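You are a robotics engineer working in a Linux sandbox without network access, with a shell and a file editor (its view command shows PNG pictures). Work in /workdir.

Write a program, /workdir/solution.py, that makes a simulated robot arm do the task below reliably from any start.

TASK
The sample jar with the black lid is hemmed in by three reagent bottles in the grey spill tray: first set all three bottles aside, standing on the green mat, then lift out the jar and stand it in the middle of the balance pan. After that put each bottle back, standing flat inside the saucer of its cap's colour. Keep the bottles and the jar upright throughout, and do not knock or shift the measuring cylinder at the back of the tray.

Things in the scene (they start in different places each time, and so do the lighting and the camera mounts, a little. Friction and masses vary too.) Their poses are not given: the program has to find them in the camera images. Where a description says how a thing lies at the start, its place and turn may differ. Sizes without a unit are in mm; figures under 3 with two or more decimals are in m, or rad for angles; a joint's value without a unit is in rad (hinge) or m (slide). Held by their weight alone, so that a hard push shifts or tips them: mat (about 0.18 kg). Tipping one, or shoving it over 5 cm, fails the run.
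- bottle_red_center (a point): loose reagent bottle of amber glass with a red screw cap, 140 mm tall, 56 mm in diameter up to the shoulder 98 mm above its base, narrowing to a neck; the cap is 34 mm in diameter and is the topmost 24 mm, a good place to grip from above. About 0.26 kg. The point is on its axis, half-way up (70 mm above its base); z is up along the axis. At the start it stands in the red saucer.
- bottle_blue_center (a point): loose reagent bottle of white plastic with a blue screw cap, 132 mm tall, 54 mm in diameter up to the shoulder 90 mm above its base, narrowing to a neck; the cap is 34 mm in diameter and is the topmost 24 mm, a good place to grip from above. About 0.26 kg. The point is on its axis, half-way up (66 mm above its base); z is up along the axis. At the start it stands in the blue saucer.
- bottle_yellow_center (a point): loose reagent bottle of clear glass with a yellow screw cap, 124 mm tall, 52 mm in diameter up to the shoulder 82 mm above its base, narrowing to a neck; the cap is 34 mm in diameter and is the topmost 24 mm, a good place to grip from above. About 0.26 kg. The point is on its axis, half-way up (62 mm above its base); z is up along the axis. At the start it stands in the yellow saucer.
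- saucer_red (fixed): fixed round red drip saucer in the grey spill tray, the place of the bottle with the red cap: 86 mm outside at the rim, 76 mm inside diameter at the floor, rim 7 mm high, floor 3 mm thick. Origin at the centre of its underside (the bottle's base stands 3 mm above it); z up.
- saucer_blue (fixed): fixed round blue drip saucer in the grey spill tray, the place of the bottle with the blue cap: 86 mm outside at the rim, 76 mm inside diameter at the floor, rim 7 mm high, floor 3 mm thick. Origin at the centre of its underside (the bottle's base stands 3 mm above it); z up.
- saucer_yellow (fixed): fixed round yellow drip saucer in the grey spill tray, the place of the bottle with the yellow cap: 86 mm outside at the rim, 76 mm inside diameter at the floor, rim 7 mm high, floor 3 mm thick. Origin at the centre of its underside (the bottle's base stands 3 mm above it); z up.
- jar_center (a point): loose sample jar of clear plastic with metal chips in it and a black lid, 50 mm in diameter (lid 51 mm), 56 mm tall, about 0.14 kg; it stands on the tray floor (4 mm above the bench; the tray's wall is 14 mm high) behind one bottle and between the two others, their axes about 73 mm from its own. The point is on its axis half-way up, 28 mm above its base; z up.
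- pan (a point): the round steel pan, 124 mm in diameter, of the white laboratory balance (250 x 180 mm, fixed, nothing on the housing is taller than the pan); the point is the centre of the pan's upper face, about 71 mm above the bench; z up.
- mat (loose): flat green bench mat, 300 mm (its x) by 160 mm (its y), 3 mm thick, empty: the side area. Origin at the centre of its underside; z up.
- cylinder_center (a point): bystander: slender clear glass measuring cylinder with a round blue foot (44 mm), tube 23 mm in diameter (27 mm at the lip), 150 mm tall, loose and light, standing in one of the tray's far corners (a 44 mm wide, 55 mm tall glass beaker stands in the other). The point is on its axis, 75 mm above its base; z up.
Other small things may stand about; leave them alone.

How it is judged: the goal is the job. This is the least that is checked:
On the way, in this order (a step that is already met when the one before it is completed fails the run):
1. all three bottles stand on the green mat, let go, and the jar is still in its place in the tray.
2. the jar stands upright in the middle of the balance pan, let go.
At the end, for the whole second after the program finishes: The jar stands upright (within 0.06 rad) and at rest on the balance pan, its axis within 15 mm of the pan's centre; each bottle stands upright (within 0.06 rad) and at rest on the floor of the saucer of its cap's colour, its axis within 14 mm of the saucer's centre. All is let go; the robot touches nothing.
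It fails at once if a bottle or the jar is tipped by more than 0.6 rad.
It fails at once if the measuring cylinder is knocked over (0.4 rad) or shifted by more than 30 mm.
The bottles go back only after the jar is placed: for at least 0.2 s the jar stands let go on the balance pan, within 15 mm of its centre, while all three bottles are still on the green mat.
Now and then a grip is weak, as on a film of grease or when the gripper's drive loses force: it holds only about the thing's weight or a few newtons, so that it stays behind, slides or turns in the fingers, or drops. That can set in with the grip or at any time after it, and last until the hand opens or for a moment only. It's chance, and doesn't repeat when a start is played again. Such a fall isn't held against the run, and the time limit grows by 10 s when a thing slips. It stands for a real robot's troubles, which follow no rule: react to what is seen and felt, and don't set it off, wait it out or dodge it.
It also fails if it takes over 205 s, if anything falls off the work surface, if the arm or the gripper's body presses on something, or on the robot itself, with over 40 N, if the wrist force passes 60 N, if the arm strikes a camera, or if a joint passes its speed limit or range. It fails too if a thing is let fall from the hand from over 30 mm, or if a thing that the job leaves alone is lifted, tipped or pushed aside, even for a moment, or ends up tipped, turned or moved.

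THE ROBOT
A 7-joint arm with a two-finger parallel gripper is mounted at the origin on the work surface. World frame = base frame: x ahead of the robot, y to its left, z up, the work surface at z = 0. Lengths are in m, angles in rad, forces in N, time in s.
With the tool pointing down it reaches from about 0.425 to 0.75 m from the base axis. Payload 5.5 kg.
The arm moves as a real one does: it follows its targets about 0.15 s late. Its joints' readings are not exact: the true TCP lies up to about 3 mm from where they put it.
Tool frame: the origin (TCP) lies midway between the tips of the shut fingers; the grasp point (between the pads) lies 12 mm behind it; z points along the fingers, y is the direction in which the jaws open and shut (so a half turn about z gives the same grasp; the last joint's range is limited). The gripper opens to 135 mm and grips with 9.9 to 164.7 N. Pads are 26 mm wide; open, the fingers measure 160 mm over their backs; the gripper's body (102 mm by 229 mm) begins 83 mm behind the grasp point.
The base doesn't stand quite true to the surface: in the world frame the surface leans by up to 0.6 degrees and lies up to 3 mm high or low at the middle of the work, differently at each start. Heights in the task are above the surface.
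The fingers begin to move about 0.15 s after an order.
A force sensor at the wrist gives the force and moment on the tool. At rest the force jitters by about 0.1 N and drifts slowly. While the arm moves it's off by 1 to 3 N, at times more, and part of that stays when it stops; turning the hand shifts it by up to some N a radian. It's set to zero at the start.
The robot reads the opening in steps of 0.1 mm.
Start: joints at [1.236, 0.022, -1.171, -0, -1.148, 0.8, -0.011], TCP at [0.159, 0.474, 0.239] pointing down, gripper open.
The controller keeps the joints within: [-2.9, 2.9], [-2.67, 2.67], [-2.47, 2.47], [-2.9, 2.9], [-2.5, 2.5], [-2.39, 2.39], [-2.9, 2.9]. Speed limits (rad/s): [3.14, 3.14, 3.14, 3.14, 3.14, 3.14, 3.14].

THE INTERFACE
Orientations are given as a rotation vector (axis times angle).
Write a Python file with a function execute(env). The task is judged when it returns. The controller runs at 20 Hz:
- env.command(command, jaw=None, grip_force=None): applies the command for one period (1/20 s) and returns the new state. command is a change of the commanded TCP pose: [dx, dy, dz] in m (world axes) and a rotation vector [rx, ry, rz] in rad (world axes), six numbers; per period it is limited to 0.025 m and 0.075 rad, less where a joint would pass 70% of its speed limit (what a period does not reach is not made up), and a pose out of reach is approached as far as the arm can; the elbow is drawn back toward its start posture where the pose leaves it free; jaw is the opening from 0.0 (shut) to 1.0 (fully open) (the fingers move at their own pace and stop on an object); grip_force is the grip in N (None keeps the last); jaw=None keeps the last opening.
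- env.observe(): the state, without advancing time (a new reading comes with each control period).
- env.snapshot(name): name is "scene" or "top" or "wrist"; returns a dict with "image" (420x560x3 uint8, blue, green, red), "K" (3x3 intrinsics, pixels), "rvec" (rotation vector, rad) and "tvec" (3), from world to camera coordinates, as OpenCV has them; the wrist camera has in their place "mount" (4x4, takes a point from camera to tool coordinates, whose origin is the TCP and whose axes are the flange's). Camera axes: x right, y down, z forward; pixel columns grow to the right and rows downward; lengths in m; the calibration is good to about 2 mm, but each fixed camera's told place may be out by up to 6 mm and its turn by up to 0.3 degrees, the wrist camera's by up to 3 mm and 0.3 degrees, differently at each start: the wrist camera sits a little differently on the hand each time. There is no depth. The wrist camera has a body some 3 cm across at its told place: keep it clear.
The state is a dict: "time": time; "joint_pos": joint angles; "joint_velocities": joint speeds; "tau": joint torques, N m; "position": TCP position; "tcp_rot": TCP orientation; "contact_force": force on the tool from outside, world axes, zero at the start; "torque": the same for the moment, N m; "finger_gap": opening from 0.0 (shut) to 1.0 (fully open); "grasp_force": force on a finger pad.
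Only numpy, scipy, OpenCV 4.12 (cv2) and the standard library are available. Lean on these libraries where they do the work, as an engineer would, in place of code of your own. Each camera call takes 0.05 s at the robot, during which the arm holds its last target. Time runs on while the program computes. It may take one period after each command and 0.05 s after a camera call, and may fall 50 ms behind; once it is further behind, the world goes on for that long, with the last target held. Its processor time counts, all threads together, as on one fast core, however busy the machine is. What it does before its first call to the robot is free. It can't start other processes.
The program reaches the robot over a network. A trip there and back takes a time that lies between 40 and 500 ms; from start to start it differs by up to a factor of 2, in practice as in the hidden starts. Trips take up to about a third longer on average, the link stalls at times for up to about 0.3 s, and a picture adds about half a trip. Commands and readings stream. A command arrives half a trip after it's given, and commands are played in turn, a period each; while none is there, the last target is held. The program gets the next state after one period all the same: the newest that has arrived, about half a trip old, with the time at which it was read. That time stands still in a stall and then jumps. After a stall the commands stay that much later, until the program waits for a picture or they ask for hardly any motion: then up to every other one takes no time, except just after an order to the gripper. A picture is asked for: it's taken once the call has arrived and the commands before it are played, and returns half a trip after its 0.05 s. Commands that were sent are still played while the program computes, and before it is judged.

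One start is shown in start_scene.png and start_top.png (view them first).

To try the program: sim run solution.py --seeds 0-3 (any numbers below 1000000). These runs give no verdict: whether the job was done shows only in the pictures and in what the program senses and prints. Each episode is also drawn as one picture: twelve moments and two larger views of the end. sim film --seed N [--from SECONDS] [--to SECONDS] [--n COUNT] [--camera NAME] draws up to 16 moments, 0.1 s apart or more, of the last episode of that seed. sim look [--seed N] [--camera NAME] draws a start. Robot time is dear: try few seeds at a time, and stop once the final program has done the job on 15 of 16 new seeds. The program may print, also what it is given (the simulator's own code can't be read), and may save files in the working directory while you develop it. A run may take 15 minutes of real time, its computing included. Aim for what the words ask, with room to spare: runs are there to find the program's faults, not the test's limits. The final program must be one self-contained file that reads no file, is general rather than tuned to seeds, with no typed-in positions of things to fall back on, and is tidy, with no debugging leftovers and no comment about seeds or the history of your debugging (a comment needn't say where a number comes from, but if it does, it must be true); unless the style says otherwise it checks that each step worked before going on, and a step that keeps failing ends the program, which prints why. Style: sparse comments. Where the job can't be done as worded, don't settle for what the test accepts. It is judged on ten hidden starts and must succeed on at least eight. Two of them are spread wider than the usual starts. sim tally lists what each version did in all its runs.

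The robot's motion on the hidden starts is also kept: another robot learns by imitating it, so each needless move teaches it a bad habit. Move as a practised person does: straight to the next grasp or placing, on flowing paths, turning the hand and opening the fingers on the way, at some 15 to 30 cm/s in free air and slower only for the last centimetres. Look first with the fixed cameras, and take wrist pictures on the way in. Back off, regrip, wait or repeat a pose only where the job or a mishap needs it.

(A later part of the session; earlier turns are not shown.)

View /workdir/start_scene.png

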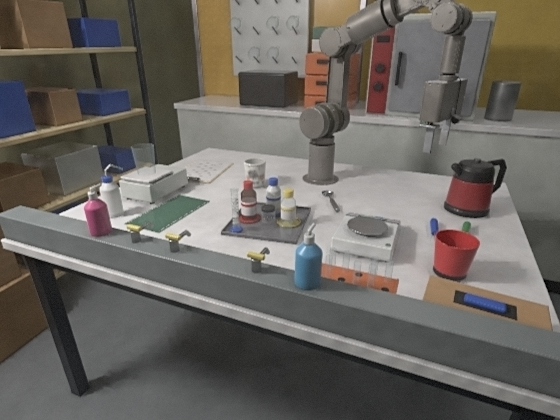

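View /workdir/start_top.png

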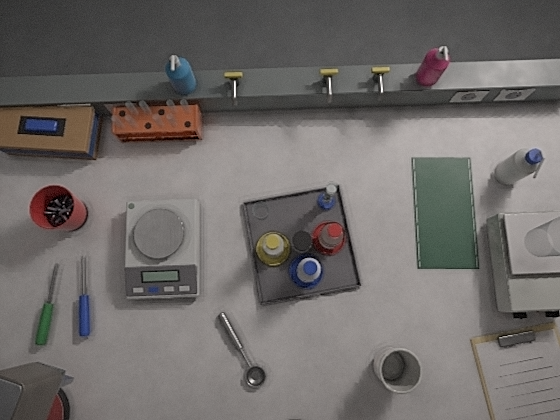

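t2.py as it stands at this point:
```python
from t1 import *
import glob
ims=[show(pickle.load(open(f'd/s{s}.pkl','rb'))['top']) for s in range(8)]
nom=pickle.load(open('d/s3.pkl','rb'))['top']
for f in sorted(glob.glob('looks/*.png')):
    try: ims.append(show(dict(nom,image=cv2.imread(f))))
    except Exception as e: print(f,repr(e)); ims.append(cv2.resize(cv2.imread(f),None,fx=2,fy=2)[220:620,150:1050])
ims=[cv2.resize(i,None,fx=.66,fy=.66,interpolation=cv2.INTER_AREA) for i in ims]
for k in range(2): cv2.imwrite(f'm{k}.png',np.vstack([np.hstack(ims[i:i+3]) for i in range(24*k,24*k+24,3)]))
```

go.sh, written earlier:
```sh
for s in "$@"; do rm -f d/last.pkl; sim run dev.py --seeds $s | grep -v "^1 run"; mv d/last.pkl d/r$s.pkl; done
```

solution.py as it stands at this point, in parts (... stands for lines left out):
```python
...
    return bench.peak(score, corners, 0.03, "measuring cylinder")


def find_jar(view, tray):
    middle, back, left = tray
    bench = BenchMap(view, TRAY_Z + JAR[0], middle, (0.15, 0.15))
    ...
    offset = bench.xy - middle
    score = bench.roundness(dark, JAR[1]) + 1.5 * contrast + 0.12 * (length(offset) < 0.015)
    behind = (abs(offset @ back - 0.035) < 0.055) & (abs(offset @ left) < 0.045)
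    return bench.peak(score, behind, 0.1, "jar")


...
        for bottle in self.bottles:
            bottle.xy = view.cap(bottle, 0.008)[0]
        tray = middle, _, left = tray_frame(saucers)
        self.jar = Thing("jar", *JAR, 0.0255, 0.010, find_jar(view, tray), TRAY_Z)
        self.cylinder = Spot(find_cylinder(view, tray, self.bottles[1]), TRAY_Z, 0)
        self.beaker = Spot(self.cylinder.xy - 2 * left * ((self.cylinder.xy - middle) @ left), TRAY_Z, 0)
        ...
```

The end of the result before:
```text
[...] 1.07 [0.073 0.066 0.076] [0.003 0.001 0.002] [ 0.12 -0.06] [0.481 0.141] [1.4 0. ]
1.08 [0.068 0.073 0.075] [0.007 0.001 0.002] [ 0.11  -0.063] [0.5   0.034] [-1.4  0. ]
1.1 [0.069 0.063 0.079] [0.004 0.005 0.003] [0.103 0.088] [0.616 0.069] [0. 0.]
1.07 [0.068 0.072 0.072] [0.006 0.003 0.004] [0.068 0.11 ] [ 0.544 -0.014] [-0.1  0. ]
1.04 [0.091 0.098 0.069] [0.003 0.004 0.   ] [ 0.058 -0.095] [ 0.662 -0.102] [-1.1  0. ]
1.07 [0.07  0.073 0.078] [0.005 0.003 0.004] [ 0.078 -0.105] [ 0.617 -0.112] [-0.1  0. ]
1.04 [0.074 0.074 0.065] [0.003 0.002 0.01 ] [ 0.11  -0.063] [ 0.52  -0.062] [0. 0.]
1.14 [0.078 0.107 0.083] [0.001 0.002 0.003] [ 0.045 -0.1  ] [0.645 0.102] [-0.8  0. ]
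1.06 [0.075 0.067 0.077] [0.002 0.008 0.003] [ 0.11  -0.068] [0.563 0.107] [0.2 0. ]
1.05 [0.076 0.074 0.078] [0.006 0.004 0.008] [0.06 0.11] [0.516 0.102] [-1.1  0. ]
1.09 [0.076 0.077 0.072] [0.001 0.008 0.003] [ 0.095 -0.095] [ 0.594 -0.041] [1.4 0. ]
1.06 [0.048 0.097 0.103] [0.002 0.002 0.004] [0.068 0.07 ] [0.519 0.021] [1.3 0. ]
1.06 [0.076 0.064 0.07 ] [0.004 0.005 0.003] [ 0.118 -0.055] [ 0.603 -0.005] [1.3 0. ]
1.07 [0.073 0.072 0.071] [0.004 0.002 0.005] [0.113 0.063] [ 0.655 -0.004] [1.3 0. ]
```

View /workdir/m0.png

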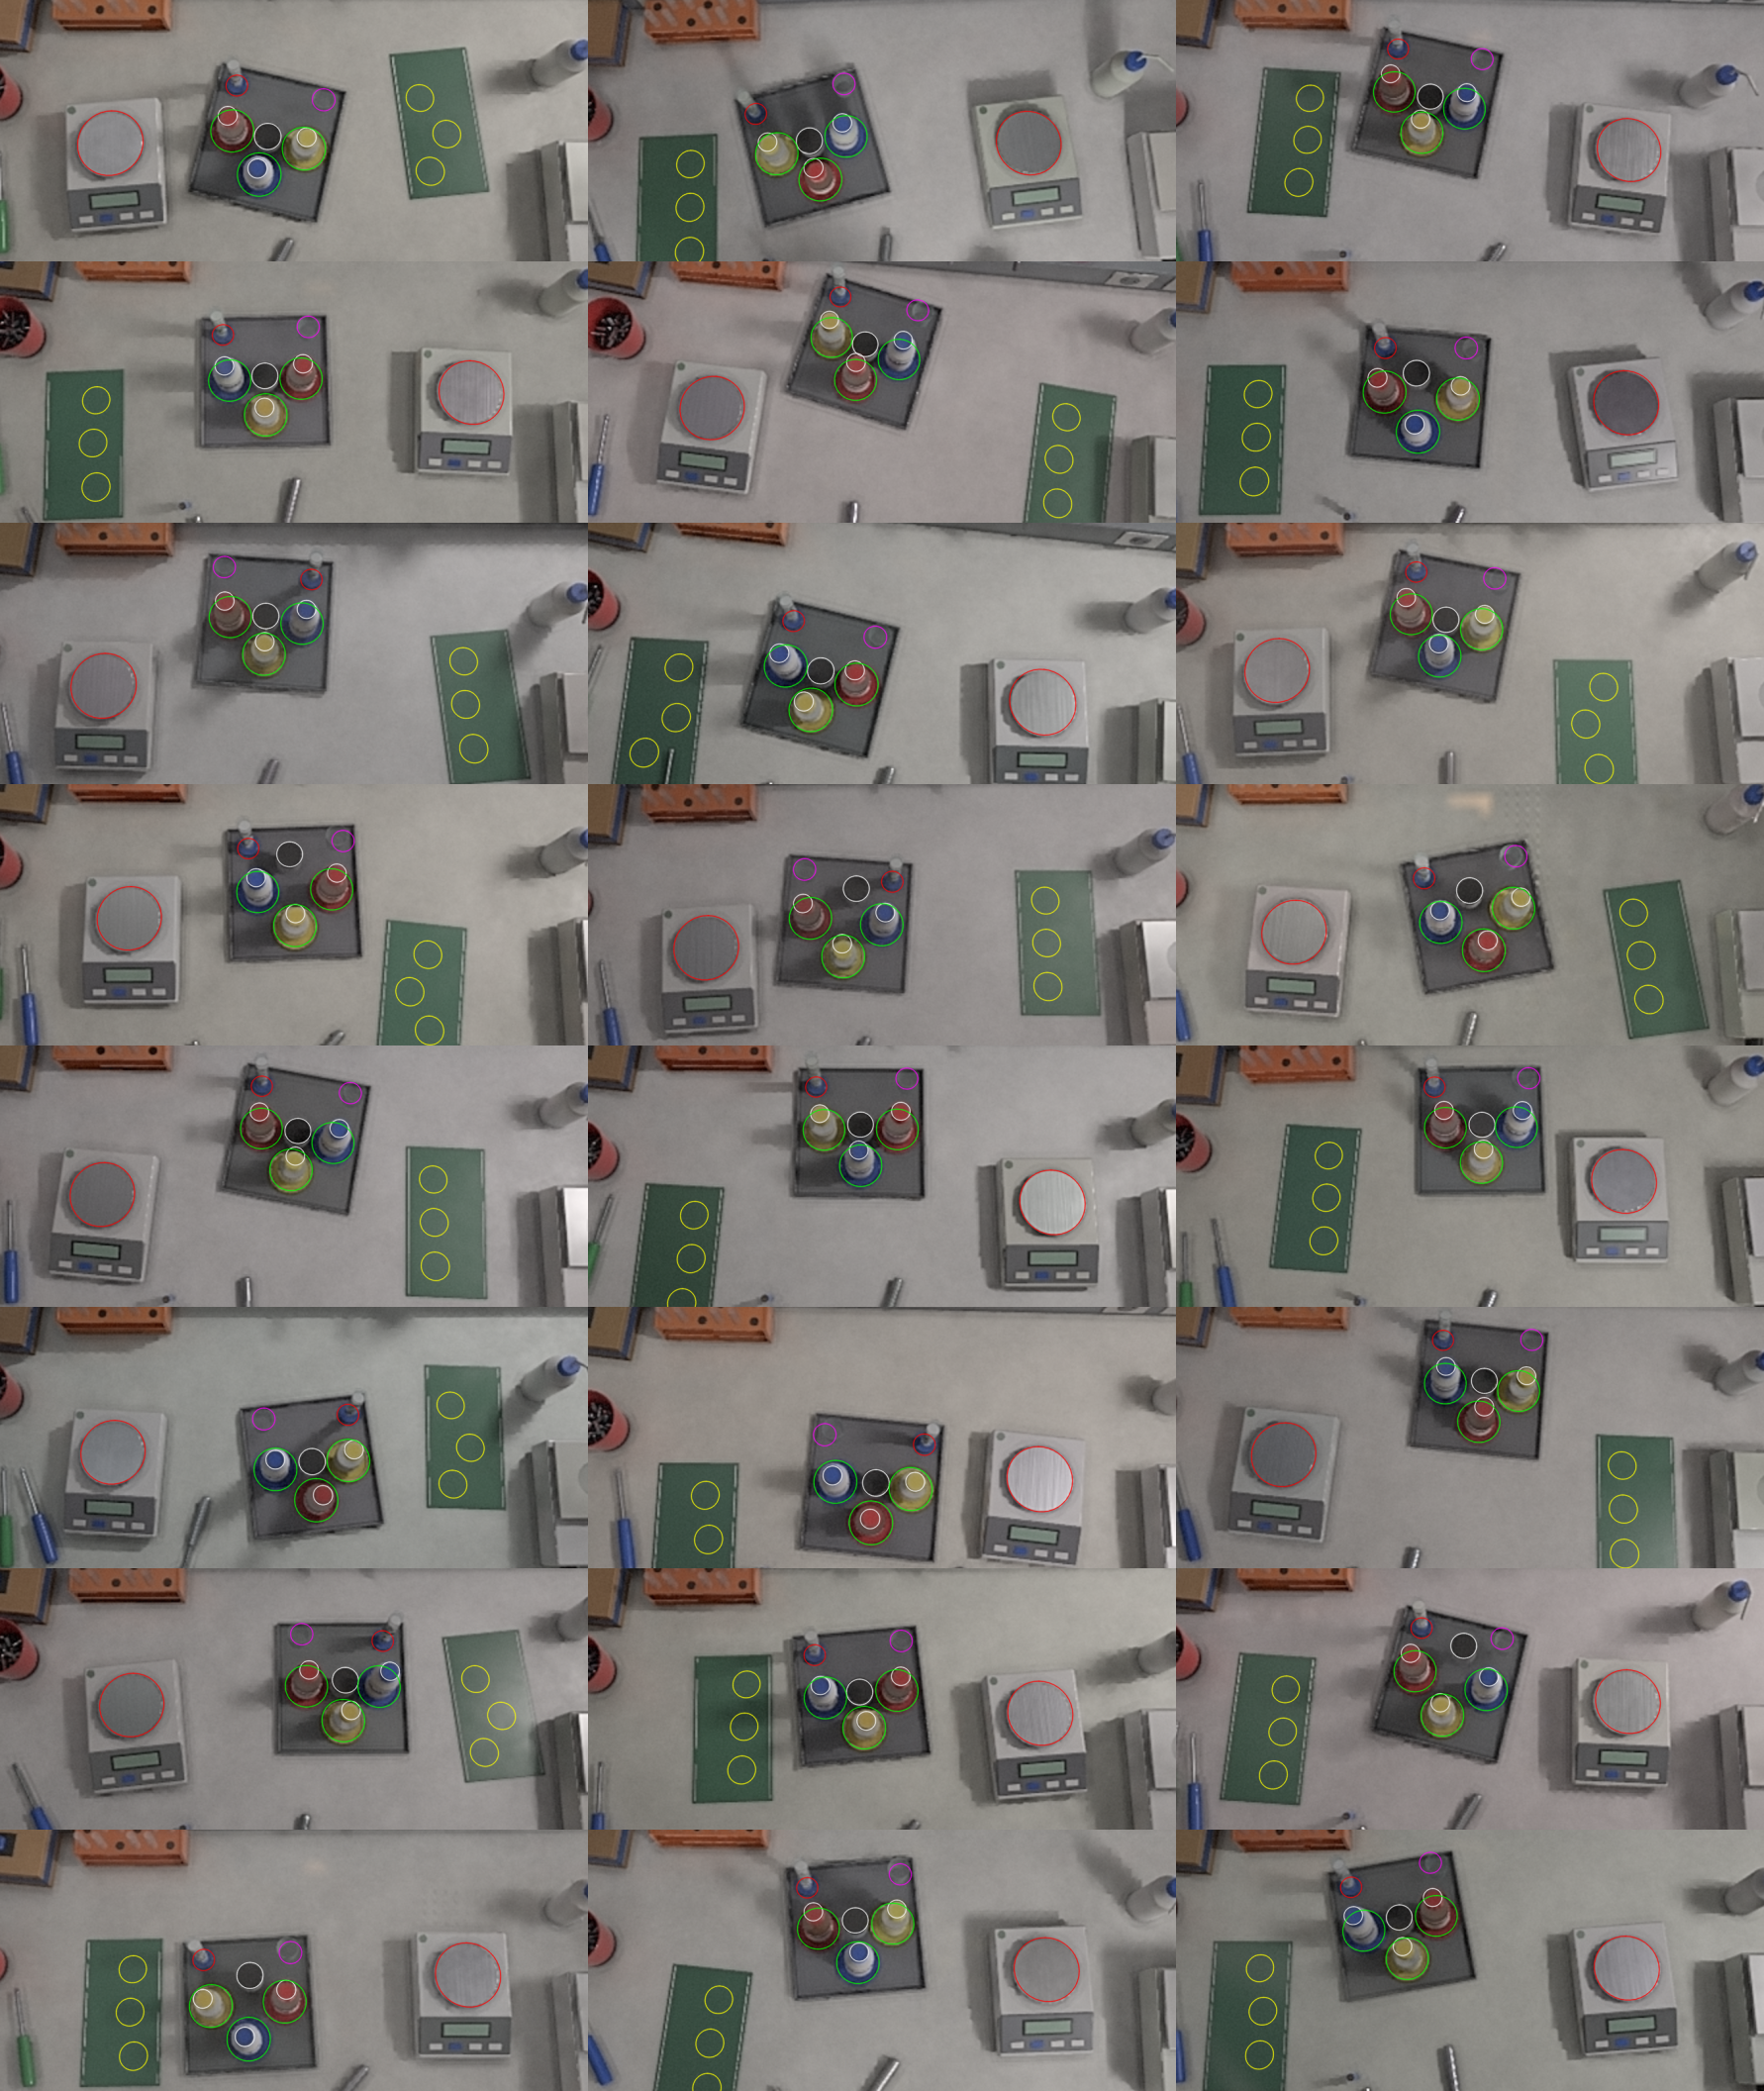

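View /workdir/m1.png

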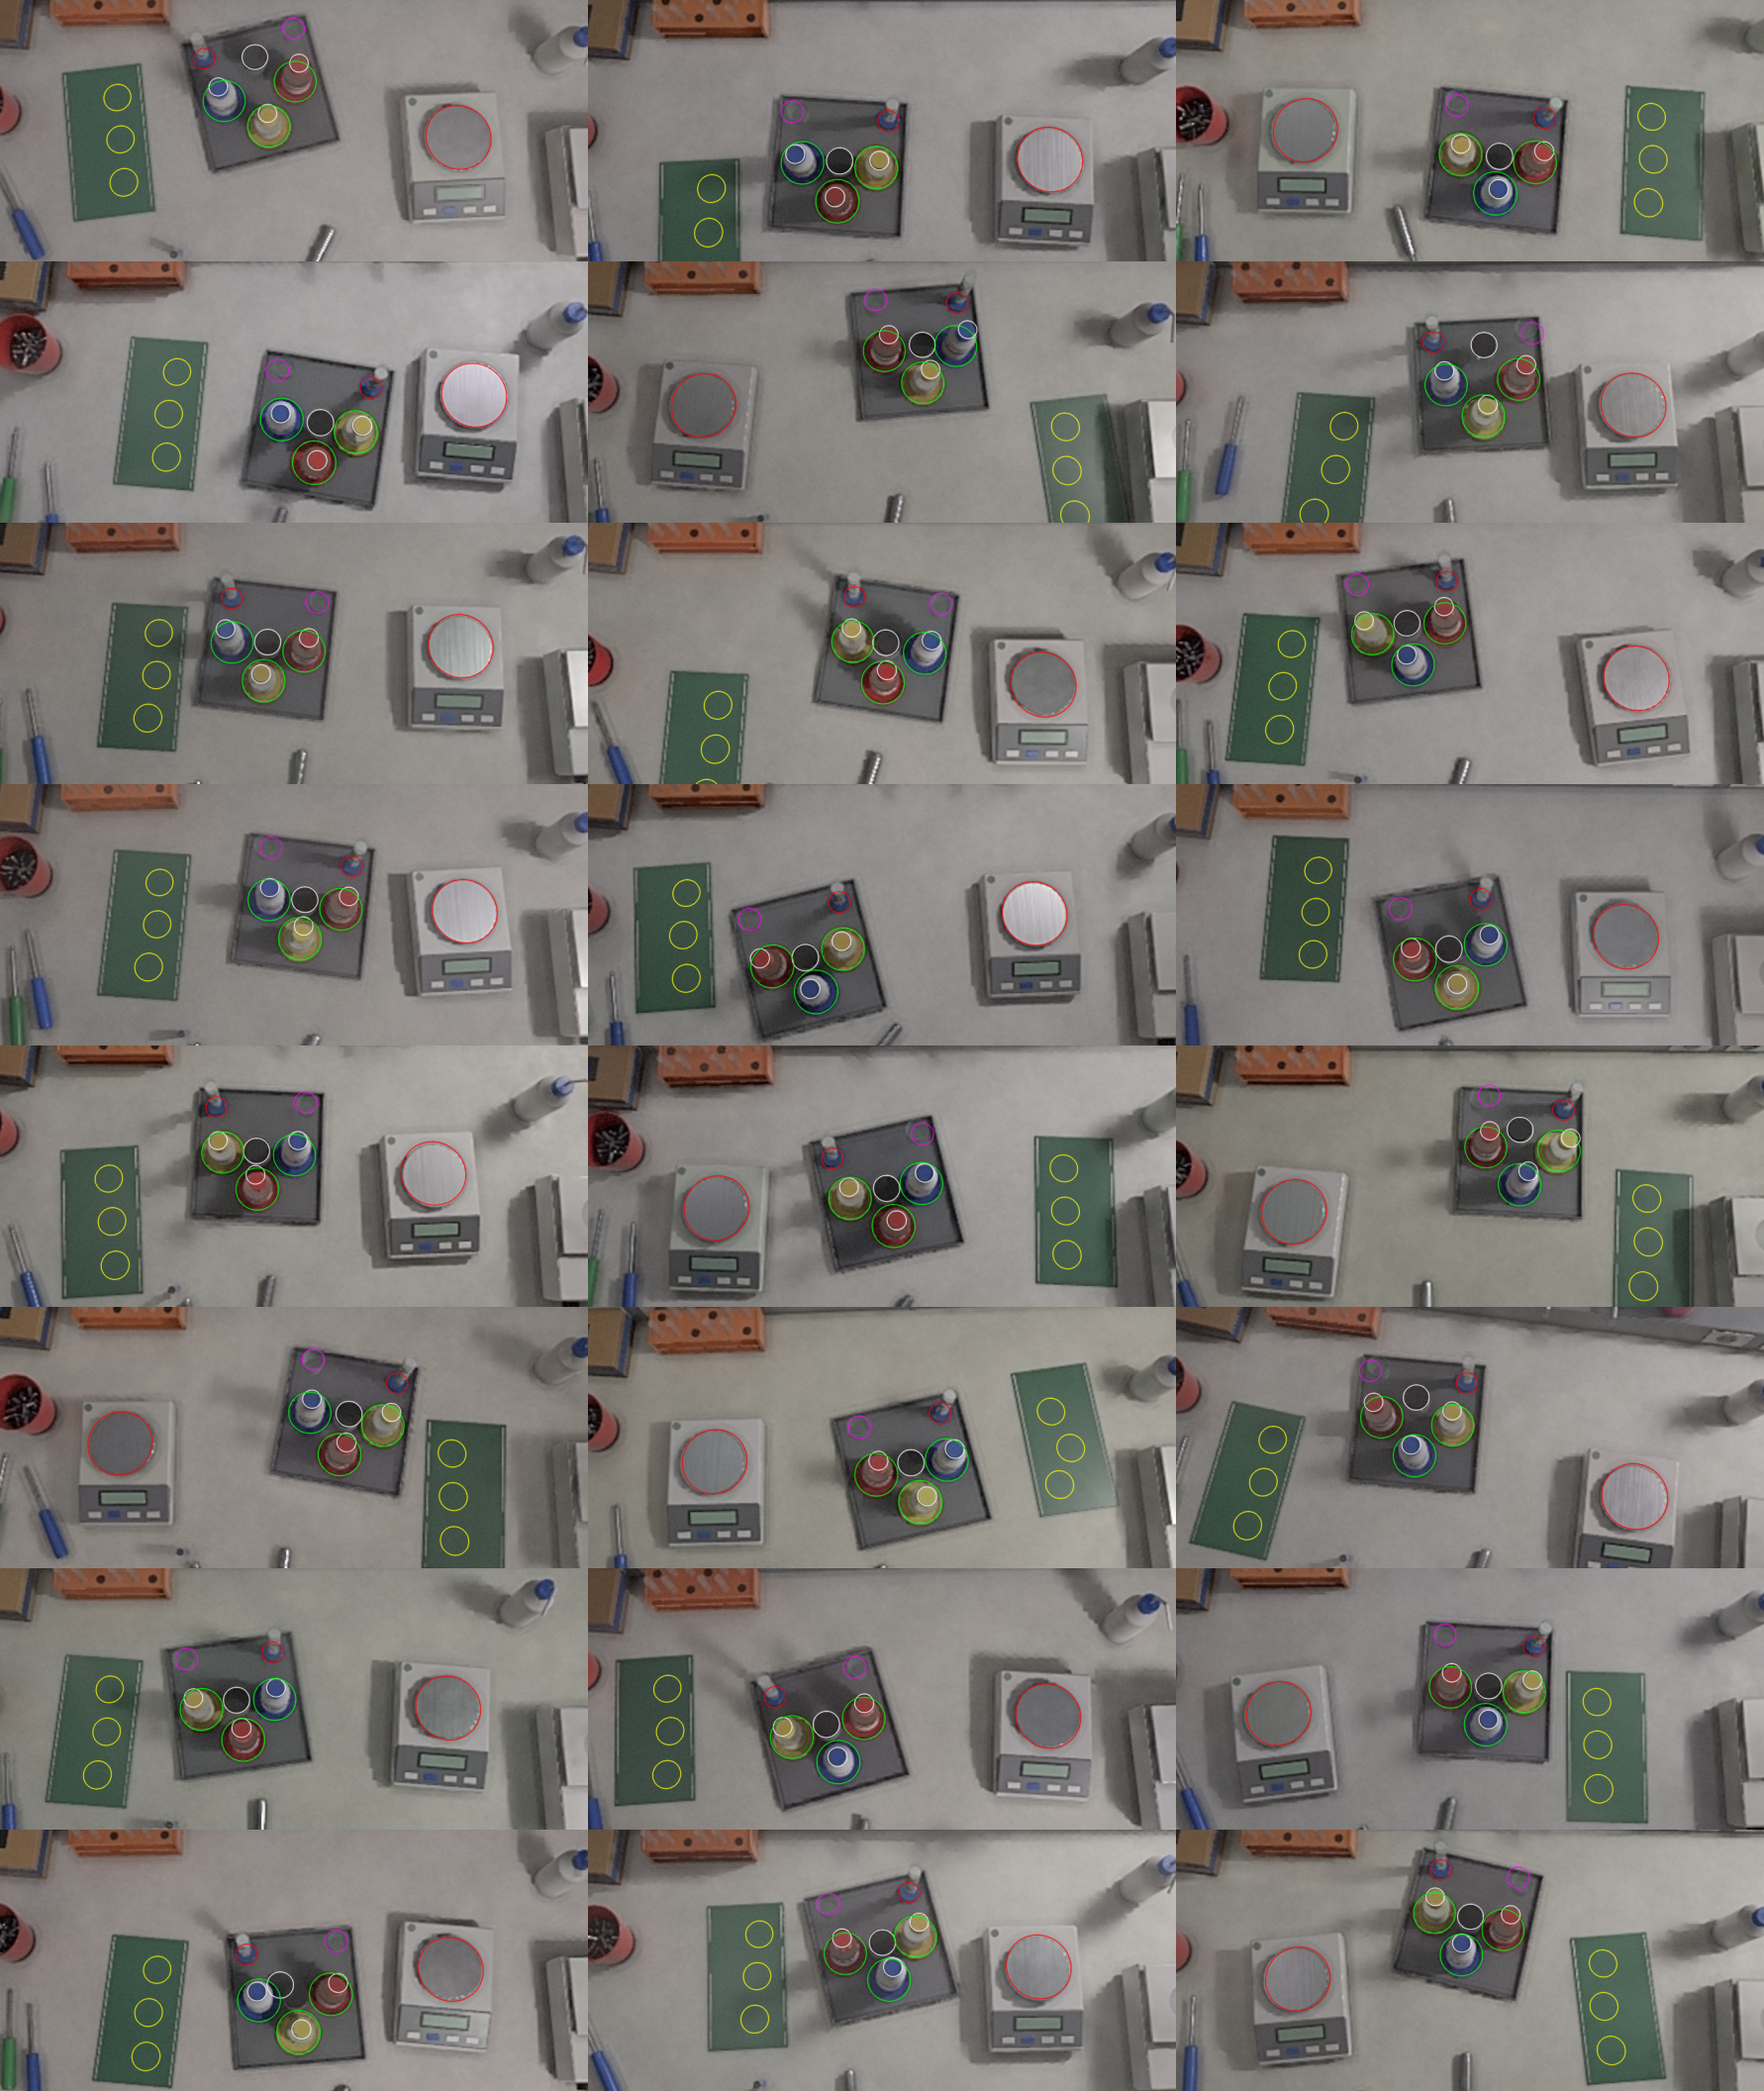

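```bash
cd /workdir; python3 - <<'E'
s=open('solution.py').read()
s=s.replace("def find_jar(view, tray):","def find_jar(view, tray, saucers):").replace("find_jar(view, tray), TRAY_Z","find_jar(view, tray, saucers), TRAY_Z")
s=s.replace('''    return bench.peak(score, behind, 0.1, "jar")''','''    apart = np.all([length(bench.xy - xy) > 0.06 for xy in saucers.values()], axis=0)
    return bench.peak(score, behind & apart, 0.1, "jar")''')
open('solution.py','w').write(s)
E
python3 t2.py | sed -n 46p; bash go.sh 137 102
```

```text
1.05 [0.069 0.07  0.077] [0.002 0.002 0.004] [0.088 0.098] [ 0.499 -0.007] [-1.  0.]
seed 137: ran (57.67 s, 0.78 s of it while the program computed)
  peaks (forces smoothed over 0.04 s; joint_speed as a share of its limit): {'wrist_N': 23.21, 'joint_speed': 0.2}
  printed:
    saucer blue [0.0036 0.0007] 0.53
    cap blue [ 0.0004 -0.0002] 0.61 t 4.2 delay 0.275
    down blue -0.0007 t 8.5
    saucer yellow [-0.0007  0.    ] 0.54
    cap yellow [ 0.0032 -0.0016] 0.65 t 11.3 delay 0.30000000000000004
    down yellow 0.0003 t 15.5
    saucer red [ 0.004  -0.0022] 0.54
    cap red [-0.0028  0.0021] 0.63 t 18.5 delay 0.30000000000000004
    down red -0.0 t 23.6
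    cap jar [ 0.0016 -0.0058] 0.41 t 26.5 delay 0.4
    pan [ 0.0106 -0.0025] 0.47
    down jar 0.0018 t 31.9
    cap red [-0.0007  0.0023] 0.62 t 36.1 delay 0.45
    down red 0.0008 t 40.6
    cap yellow [-0.0002  0.0033] 0.7 t 43.6 delay 0.35000000000000003
    down yellow 0.001 t 47.7
    cap blue [0.     0.0021] 0.63 t 50.5 delay 0.30000000000000004
    down blue 0.001 t 54.4
seed 137 drawn, picture: /workdir/pics/film_11_137.png
seed 102: ran (59.07 s, 0.72 s of it while the program computed)
  peaks (forces smoothed over 0.04 s; joint_speed as a share of its limit): {'wrist_N': 24.06, 'joint_speed': 0.48}
  printed:
    saucer blue [-0.0061 -0.001 ] 0.52
    cap blue [-0.0004  0.    ] 0.59 t 4.6 delay 0.30000000000000004
    down blue -0.0014 t 9.3
    saucer yellow [-0.001   0.0021] 0.57
    cap yellow [0.004  0.0014] 0.66 t 12.6 delay 0.30000000000000004
    down yellow -0.0004 t 17.2
    saucer red [-0.0029  0.0004] 0.52
    cap red [-0.0032 -0.0026] 0.6 t 20.7 delay 0.30000000000000004
    down red -0.0003 t 25.6
    cap jar [0.0012 0.0007] 0.42 t 28.8 delay 0.35000000000000003
    pan [0.0146 0.0081] 0.1
    down jar -0.0655 t 31.1
    cap red [-0.0007 -0.0014] 0.54 t 34.5 delay 0.30000000000000004
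    down red 0.0013 t 40.0
    cap yellow [-0.001  -0.0012] 0.67 t 43.6 delay 0.4
    down yellow 0.0014 t 48.2
    cap blue [ 0.     -0.0004] 0.65 t 51.5 delay 0.30000000000000004
    down blue 0.0012 t 55.8
seed 102 drawn, picture: /workdir/pics/film_12_102.png
```

View /workdir/pics/film_12_102.png

```bash
cd /workdir; cat > shots.py <<'E'
import pickle,sys,cv2,numpy as np
I=[]
for s in sys.argv[1:]:
    log,shots=pickle.load(open(f'd/r{s}.pkl','rb'))
    I+=[r['image'] for n,r,st,k in shots if n=='wrist']
I=[cv2.resize(i[:350],None,fx=.7,fy=.7,interpolation=cv2.INTER_AREA) for i in I]
while len(I)%5: I.append(I[0]*0)
cv2.imwrite('m.png',np.vstack([np.hstack(I[i:i+5]) for i in range(0,len(I),5)]))
E
cat > lg.py <<'E'
import pickle,sys,numpy as np
np.set_printoptions(precision=4,suppress=True,linewidth=200)
log,shots=pickle.load(open(f'd/r{sys.argv[1]}.pkl','rb'))
p=shots[0][2]['position'].copy()
for i,(c,j,g,s) in enumerate(log):
    p+=c[:3]
    if float(sys.argv[2])<s['time']<float(sys.argv[3]) and i%int(sys.argv[4])==0: print(f"{s['time']:.2f}",p,s['position'],s['contact_force'].round(1),s['torque'].round(2),f"j{j*135:.0f} g{g:.0f} gap {s['finger_gap']*135:.1f} F {s['grasp_force']:.1f}")
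E
python3 shots.py 137 102; python3 lg.py 102 28.5 32.5 2; python3 lg.py 102 4.5 10 2
```

View /workdir/m.png

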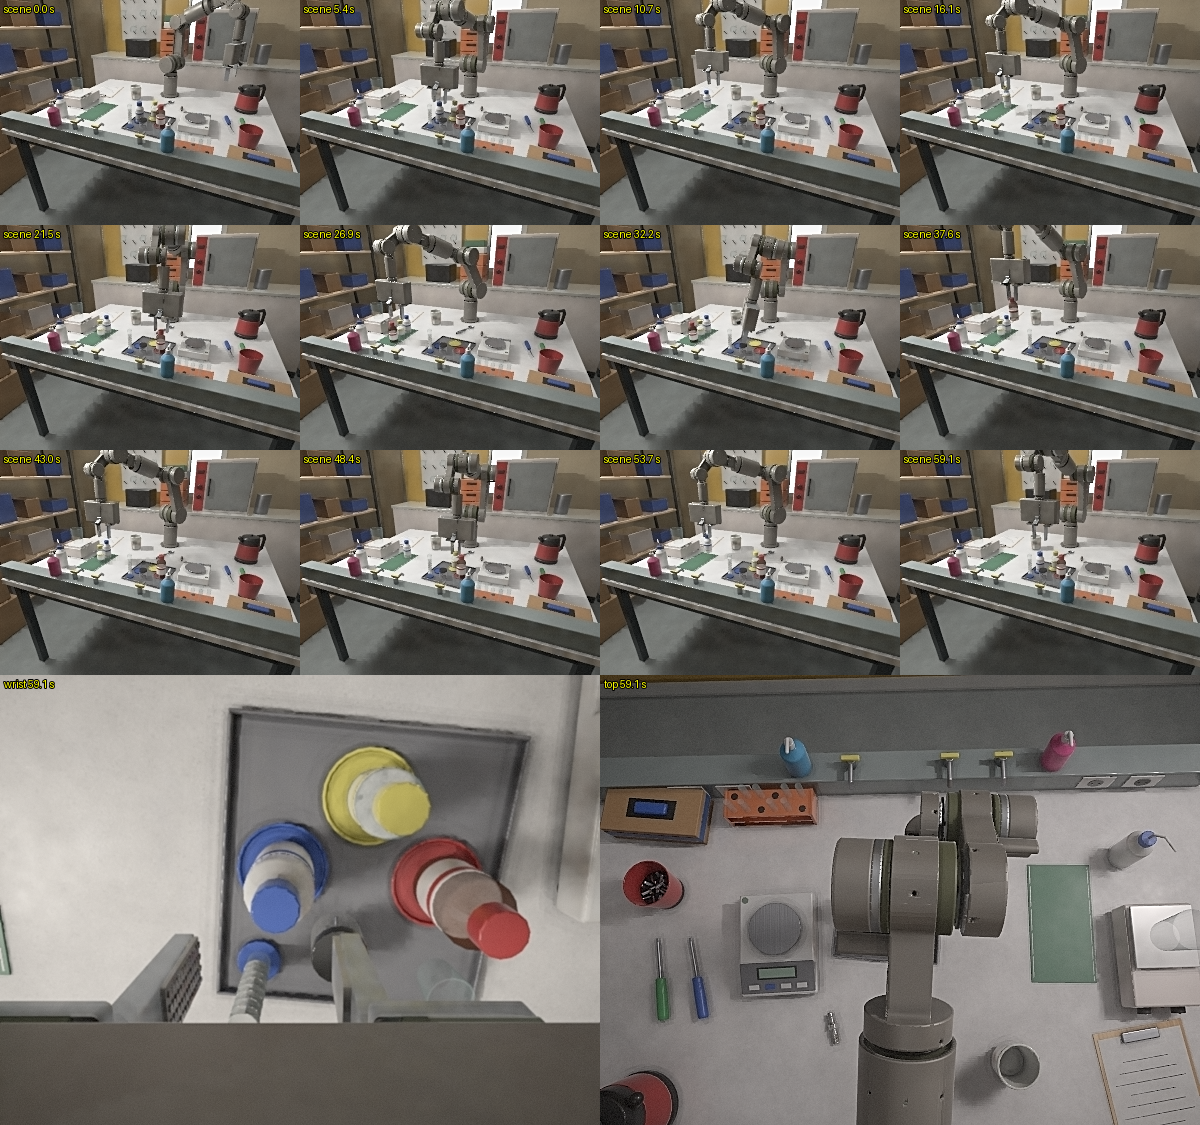

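```text
28.56 [0.6387 0.0157 0.105 ] [0.6381 0.0145 0.1127] [-0.  -0.1 -0.8] [ 0.07 -0.02 -0.  ] j79 g12 gap 79.0 F 0.0
28.89 [0.6387 0.0157 0.1049] [0.6389 0.0165 0.1063] [ 0.2 -0.1 -0.1] [ 0.05 -0.01  0.  ] j79 g12 gap 79.0 F 0.0
28.99 [0.6388 0.0158 0.104 ] [0.639  0.0166 0.1062] [ 0.5 -0.  -0. ] [ 0.05  0.01 -0.01] j79 g12 gap 79.0 F 0.0
29.07 [0.6389 0.0159 0.1008] [0.639  0.0168 0.106 ] [ 0.3 -0.3  0.2] [ 0.03 -0.   -0.01] j79 g12 gap 79.0 F 0.0
29.18 [0.6392 0.016  0.0941] [0.639  0.0183 0.1045] [ 0.7 -0.1  1.3] [ 0.06 -0.02  0.  ] j79 g12 gap 79.0 F 0.0
29.29 [0.6396 0.0163 0.0818] [0.6388 0.0184 0.1009] [ 0.3  0.2 -0.2] [0.04 0.01 0.01] j79 g12 gap 79.0 F 0.0
29.39 [0.6398 0.0164 0.0661] [0.6396 0.0177 0.097 ] [-0.  -0.5  0.4] [0.05 0.01 0.  ] j79 g12 gap 79.0 F 0.0
29.49 [0.6399 0.0164 0.053 ] [0.6398 0.018  0.0887] [0.1 0.4 0.9] [0.23 0.06 0.  ] j79 g12 gap 79.0 F 0.0
29.59 [0.6399 0.0164 0.0444] [0.6389 0.0174 0.0759] [-0.2  1.   0.5] [ 0.35  0.19 -0.  ] j79 g12 gap 79.0 F 0.0
29.69 [0.6399 0.0164 0.0406] [0.6389 0.0171 0.0621] [ 0.7  0.8 -0.8] [ 0.39  0.14 -0.01] j79 g12 gap 79.0 F 0.0
29.79 [0.6399 0.0164 0.04  ] [0.6394 0.0176 0.0523] [ 0.7  0.2 -0.9] [ 0.39  0.17 -0.  ] j79 g12 gap 79.0 F 0.0
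29.90 [0.6399 0.0164 0.04  ] [0.6406 0.0175 0.047 ] [ 0.6  0.2 -0.7] [ 0.38  0.15 -0.  ] j0 g25 gap 79.0 F 0.0
29.99 [0.6399 0.0164 0.04  ] [0.6412 0.0172 0.0454] [ 0.3 -0.1 -0.5] [ 0.38  0.18 -0.01] j0 g25 gap 79.0 F 0.0
30.08 [0.6399 0.0164 0.04  ] [0.6412 0.017  0.0441] [0.5 0.2 0. ] [0.37 0.15 0.01] j0 g25 gap 79.0 F 0.0
30.18 [0.6399 0.0164 0.04  ] [0.6409 0.0169 0.0428] [0.4 0.1 0. ] [ 0.37  0.16 -0.01] j0 g25 gap 74.6 F 0.0
30.29 [0.6399 0.0164 0.04  ] [0.6405 0.0167 0.0417] [-3.3 -2.   0.4] [ 0.09  0.58 -0.12] j0 g25 gap 53.9 F 0.1
30.39 [0.6399 0.0164 0.0402] [0.6407 0.0167 0.0415] [-1.5  2.3  9.7] [ 0.35  0.36 -0.04] j0 g12 gap 50.4 F 25.0
30.49 [0.6399 0.0164 0.0413] [0.6407 0.0167 0.0415] [-1.5  2.2  9.9] [ 0.33  0.33 -0.03] j0 g12 gap 50.6 F 12.0
30.59 [0.6399 0.0164 0.0415] [0.6407 0.0167 0.0415] [-1.5  2.2 10.2] [ 0.29  0.35 -0.03] j0 g12 gap 50.6 F 12.0
30.70 [0.6399 0.0164 0.0415] [0.6407 0.0167 0.0415] [-1.5  2.1 10.2] [ 0.29  0.34 -0.04] j0 g12 gap 50.6 F 12.0
31.02 [0.6398 0.0167 0.0416] [0.6407 0.0167 0.0415] [-1.5  2.1 10.4] [ 0.29  0.34 -0.04] j0 g12 gap 50.6 F 12.0
31.13 [0.6398 0.0168 0.0416] [0.6407 0.0167 0.0415] [-1.6  2.  10.4] [ 0.27  0.36 -0.05] j0 g12 gap 50.6 F 12.0
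31.23 [0.6398 0.0168 0.0416] [0.6407 0.0168 0.0415] [-1.1 -1.5  9.5] [-0.57  0.24 -0.13] j79 g12 gap 50.6 F 12.0
31.33 [0.6398 0.0168 0.0416] [0.6407 0.0168 0.0415] [-1.  -0.9  6. ] [-0.16  0.31 -0.1 ] j79 g12 gap 50.6 F 12.0
31.43 [0.6398 0.0168 0.0416] [0.6407 0.0168 0.0415] [ 0.7  0.3 -0.5] [0.41 0.1  0.03] j79 g12 gap 52.1 F 0.0
31.53 [0.6398 0.0168 0.0418] [0.6407 0.0168 0.0415] [0.6 0.4 0.3] [0.37 0.1  0.02] j62 g12 gap 67.7 F 0.0
31.63 [0.6398 0.0168 0.0442] [0.6407 0.0168 0.0415] [ 0.4  0.1 -0.1] [ 0.36  0.15 -0.  ] j62 g12 gap 77.6 F 0.0
31.73 [0.6398 0.0168 0.0517] [0.6398 0.0166 0.0413] [-0.   0.  -0.3] [0.36 0.18 0.  ] j62 g12 gap 78.8 F 0.0
31.82 [0.6398 0.0168 0.0652] [0.639  0.0164 0.0413] [-0.1  0.1 -1.3] [ 0.37  0.21 -0.  ] j62 g12 gap 72.1 F 0.0
31.93 [0.6398 0.0168 0.0846] [0.6411 0.0169 0.0449] [ 0.6  0.6 -0.7] [0.4  0.08 0.03] j62 g12 gap 63.1 F 0.0
32.02 [0.6397 0.0167 0.1088] [0.6405 0.0169 0.0514] [ 0.2  0.6 -2.5] [0.43 0.19 0.01] j62 g12 gap 62.1 F 0.0
32.13 [0.6397 0.0148 0.1343] [0.6394 0.0165 0.0682] [ 0.5 -0.  -1.2] [ 0.37  0.17 -0.01] j62 g12 gap 62.0 F 0.0
32.23 [0.6392 0.0062 0.1579] [0.6404 0.0165 0.0908] [ 0.9 -0.4 -0.9] [0.38 0.15 0.  ] j62 g12 gap 62.0 F 0.0
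32.33 [ 0.6384 -0.0114  0.1756] [0.6409 0.0165 0.1133] [-0.6  0.  -0.9] [ 0.37  0.15 -0.01] j62 g12 gap 62.0 F 0.0
32.42 [ 0.6373 -0.0344  0.1866] [0.6409 0.0151 0.1359] [0.6 1.6 0.2] [0.55 0.15 0.03] j62 g12 gap 62.0 F 0.0
4.68 [ 0.5783 -0.0376  0.1832] [ 0.5787 -0.0371  0.185 ] [0.3 0.2 0. ] [ 0.03  0.   -0.01] j62 g25 gap 62.0 F 0.0
4.80 [ 0.577  -0.0378  0.1787] [ 0.5787 -0.0371  0.1847] [0.4 0.1 0.1] [ 0.03 -0.   -0.  ] j62 g25 gap 62.0 F 0.0
4.90 [ 0.5747 -0.0382  0.1685] [ 0.5786 -0.0372  0.1838] [0.4 0.2 1.1] [ 0.04 -0.01 -0.01] j62 g25 gap 62.0 F 0.0
4.98 [ 0.5727 -0.0385  0.1534] [ 0.578  -0.0373  0.1803] [0.7 0.3 1.3] [ 0.01  0.   -0.  ] j62 g25 gap 62.0 F 0.0
5.10 [ 0.5721 -0.0386  0.1385] [ 0.576  -0.0377  0.1692] [-0.1  0.4 -0.1] [ 0.02  0.02 -0.01] j62 g25 gap 62.0 F 0.0
5.19 [ 0.572  -0.0386  0.1274] [ 0.5744 -0.038   0.1592] [ 0.3 -0.   1.3] [ 0.02  0.01 -0.01] j62 g25 gap 62.0 F 0.0
5.30 [ 0.572  -0.0386  0.121 ] [ 0.572  -0.0381  0.1447] [ 0.2  0.5 -1. ] [ 0.02 -0.   -0.01] j62 g25 gap 62.0 F 0.0
5.38 [ 0.572  -0.0386  0.1191] [ 0.5709 -0.0381  0.1348] [-0.3  0.5 -0.4] [0.03 0.04 0.  ] j62 g25 gap 62.0 F 0.0
5.49 [ 0.572  -0.0386  0.119 ] [ 0.5715 -0.0382  0.1256] [ 0.2  0.2 -0.6] [0.02 0.01 0.01] j62 g25 gap 62.0 F 0.0
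5.60 [ 0.572  -0.0386  0.119 ] [ 0.5717 -0.0382  0.1209] [-0.1 -0.3 -0.3] [0.03 0.01 0.  ] j0 g25 gap 62.0 F 0.0
5.69 [ 0.572  -0.0386  0.119 ] [ 0.572  -0.0382  0.1198] [0.2 0.2 0.2] [ 0.03  0.   -0.  ] j0 g25 gap 62.0 F 0.0
5.79 [ 0.572  -0.0386  0.119 ] [ 0.5722 -0.0382  0.1197] [0.1 0.2 0.3] [0.03 0.01 0.01] j0 g25 gap 61.2 F 0.0
5.88 [ 0.572  -0.0386  0.119 ] [ 0.5722 -0.0382  0.1197] [0.1 0.1 0.4] [ 0.02  0.01 -0.01] j0 g25 gap 49.5 F 0.0
5.99 [ 0.572  -0.0386  0.119 ] [ 0.5722 -0.0382  0.1197] [ 0.3  0.4 -0.6] [ 0.18 -0.01 -0.01] j0 g25 gap 33.4 F 25.0
6.09 [ 0.572  -0.0386  0.1199] [ 0.5722 -0.0382  0.1196] [ 0.   0.2 -0.5] [ 0.13  0.02 -0.01] j0 g12 gap 33.4 F 25.0
6.19 [ 0.572  -0.0386  0.1245] [ 0.5722 -0.0382  0.1197] [ 0.1  0.3 -0.3] [0.08 0.02 0.01] j0 g12 gap 33.6 F 12.0
6.29 [ 0.572  -0.0387  0.135 ] [ 0.5722 -0.0382  0.1197] [ 0.1  0.2 -0.2] [0.09 0.03 0.  ] j0 g12 gap 33.6 F 12.0
6.39 [ 0.5711 -0.0409  0.1508] [ 0.5722 -0.0382  0.1197] [ 0.1  0.3 -0.7] [ 0.08 -0.01 -0.01] j0 g12 gap 33.6 F 12.0
6.50 [ 0.5668 -0.0522  0.1672] [ 0.5742 -0.0384  0.1256] [ 0.6 -0.  -4. ] [ 0.04 -0.06  0.02] j0 g12 gap 33.6 F 12.0
6.59 [ 0.5589 -0.0728  0.1779] [ 0.574  -0.0393  0.1383] [ 0.8  0.8 -2.8] [ 0.15 -0.05 -0.  ] j0 g12 gap 33.6 F 12.0
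6.69 [ 0.5499 -0.0964  0.1833] [ 0.5712 -0.0449  0.1548] [ 1.   2.8 -1.6] [ 0.27 -0.06  0.01] j0 g12 gap 33.6 F 12.0
6.79 [ 0.5406 -0.1205  0.1858] [ 0.5657 -0.0591  0.1695] [ 0.1  2.7 -0.6] [ 0.2  -0.05  0.02] j0 g12 gap 33.6 F 12.0
6.89 [ 0.5313 -0.1447  0.1868] [ 0.558  -0.0796  0.179 ] [ 0.2  0.4 -0.1] [ 0.09 -0.03  0.01] j0 g12 gap 33.6 F 12.0
7.00 [ 0.522 -0.169  0.187] [ 0.5495 -0.105   0.186 ] [-0.3  1.2 -2.3] [0.06 0.04 0.  ] j0 g12 gap 33.6 F 12.0
7.09 [ 0.5127 -0.1933  0.187 ] [ 0.5426 -0.1275  0.1907] [ 1.1  0.3 -0.8] [ 0.04 -0.02 -0.  ] j0 g12 gap 33.6 F 12.0
7.18 [ 0.5034 -0.2176  0.187 ] [ 0.5337 -0.1498  0.1923] [-0.6  0.  -2.4] [0.05 0.04 0.01] j0 g12 gap 33.6 F 12.0
7.30 [ 0.4941 -0.2418  0.187 ] [ 0.522  -0.178   0.1927] [-0.2 -0.1 -3. ] [ 0.05  0.03 -0.01] j0 g12 gap 33.6 F 12.0
7.38 [ 0.4847 -0.2661  0.1866] [ 0.5148 -0.1963  0.1928] [ 0.3  0.5 -2.1] [0.04 0.03 0.02] j0 g12 gap 33.6 F 12.0
7.49 [ 0.4755 -0.2903  0.1853] [ 0.5031 -0.2244  0.1928] [ 0.3  0.4 -3.2] [0.03 0.   0.01] j0 g12 gap 33.6 F 12.0
7.59 [ 0.4662 -0.3143  0.182 ] [ 0.492  -0.2479  0.1927] [-0.5  0.2 -3. ] [0.1  0.16 0.  ] j0 g12 gap 33.6 F 12.0
7.70 [ 0.4575 -0.337   0.1756] [ 0.4807 -0.2734  0.1918] [ 0.5  0.5 -3.4] [ 0.05  0.02 -0.  ] j0 g12 gap 33.6 F 12.0
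7.79 [ 0.4507 -0.3548  0.1649] [ 0.4722 -0.2954  0.1901] [ 0.2  0.2 -2.7] [0.03 0.02 0.01] j0 g12 gap 33.6 F 12.0
7.89 [ 0.4472 -0.3639  0.1506] [ 0.4631 -0.3188  0.186 ] [ 0.7  0.1 -1.9] [-0.07 -0.01 -0.  ] j0 g12 gap 33.6 F 12.0
7.99 [ 0.4465 -0.3659  0.1369] [ 0.4534 -0.3386  0.179 ] [-0.3 -1.  -2.5] [-0.11  0.08 -0.  ] j0 g12 gap 33.6 F 12.0
8.09 [ 0.4464 -0.366   0.1271] [ 0.4486 -0.3543  0.1703] [-1.4 -1.5 -1.4] [-0.18  0.11  0.  ] j0 g12 gap 33.6 F 12.0
8.20 [ 0.4464 -0.366   0.122 ] [ 0.4475 -0.3635  0.1531] [ 0.9 -0.8 -2.4] [-0.14  0.03 -0.  ] j0 g12 gap 33.6 F 12.0
8.30 [ 0.4464 -0.366   0.121 ] [ 0.4463 -0.3652  0.1383] [ 0.2  0.5 -2.9] [0.01 0.05 0.01] j0 g12 gap 33.6 F 12.0
8.39 [ 0.4464 -0.366   0.121 ] [ 0.4461 -0.3654  0.1292] [ 0.6  0.5 -3.4] [0.03 0.   0.01] j0 g12 gap 33.6 F 12.0
8.50 [ 0.4464 -0.366   0.1197] [ 0.4462 -0.3655  0.124 ] [ 0.1  0.1 -2.7] [ 0.03 -0.01 -0.02] j0 g12 gap 33.6 F 12.0
8.59 [ 0.4464 -0.366   0.1183] [ 0.4463 -0.3657  0.1226] [ 0.1  0.1 -2.2] [ 0.02  0.01 -0.  ] j0 g12 gap 33.6 F 12.0
8.69 [ 0.4464 -0.366   0.117 ] [ 0.4464 -0.3658  0.1215] [ 0.   0.4 -2. ] [0.04 0.   0.  ] j0 g12 gap 33.6 F 12.0
8.78 [ 0.4464 -0.366   0.1157] [ 0.4464 -0.3659  0.1203] [ 0.   0.2 -2.2] [ 0.03  0.01 -0.  ] j0 g12 gap 33.6 F 12.0
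8.89 [ 0.4464 -0.366   0.1143] [ 0.4464 -0.3659  0.1187] [-0.   0.4 -2. ] [0.03 0.01 0.01] j0 g12 gap 33.6 F 12.0
9.00 [ 0.4464 -0.366   0.113 ] [ 0.4463 -0.366   0.1172] [ 0.2  0.2 -2. ] [0.04 0.01 0.01] j0 g12 gap 33.6 F 12.0
9.09 [ 0.4464 -0.366   0.1117] [ 0.4463 -0.366   0.1159] [ 0.4  0.3 -2.1] [ 0.03 -0.01  0.01] j0 g12 gap 33.6 F 12.0
9.20 [ 0.4464 -0.366   0.1103] [ 0.4463 -0.366   0.1145] [-0.  -0.1 -2.2] [ 0.03 -0.   -0.  ] j0 g12 gap 33.6 F 12.0
9.30 [ 0.4464 -0.366   0.109 ] [ 0.4466 -0.3663  0.1136] [-1.5 -0.  12.2] [0.14 0.42 0.  ] j0 g12 gap 33.7 F 12.0
9.40 [ 0.4464 -0.366   0.109 ] [ 0.4469 -0.3667  0.1134] [-3.7  0.2 24.6] [ 0.06  0.95 -0.03] j62 g12 gap 33.7 F 12.1
9.50 [ 0.4464 -0.366   0.109 ] [ 0.4471 -0.3669  0.1127] [-3.4  0.8 23.2] [0.28 0.86 0.  ] j62 g12 gap 33.7 F 12.1
9.59 [ 0.4464 -0.366   0.109 ] [ 0.4471 -0.3669  0.1119] [0.9 0.1 1.5] [-0.01 -0.07  0.01] j62 g12 gap 34.4 F 0.0
9.68 [ 0.4464 -0.366   0.1092] [ 0.4467 -0.3665  0.1102] [0.3 0.3 0. ] [0.02 0.01 0.01] j62 g12 gap 47.6 F 0.0
9.79 [ 0.4464 -0.366   0.1115] [ 0.4464 -0.3662  0.1097] [0.1 0.3 0.1] [ 0.04  0.   -0.02] j62 g12 gap 60.3 F 0.0
9.90 [ 0.4464 -0.366   0.119 ] [ 0.4464 -0.3662  0.1096] [0.1 0.3 0.2] [ 0.03  0.   -0.  ] j62 g12 gap 61.8 F 0.0
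9.98 [ 0.4464 -0.3659  0.1325] [ 0.4464 -0.3662  0.1096] [0.1 0.4 0.3] [ 0.02 -0.   -0.  ] j62 g12 gap 61.9 F 0.0
```

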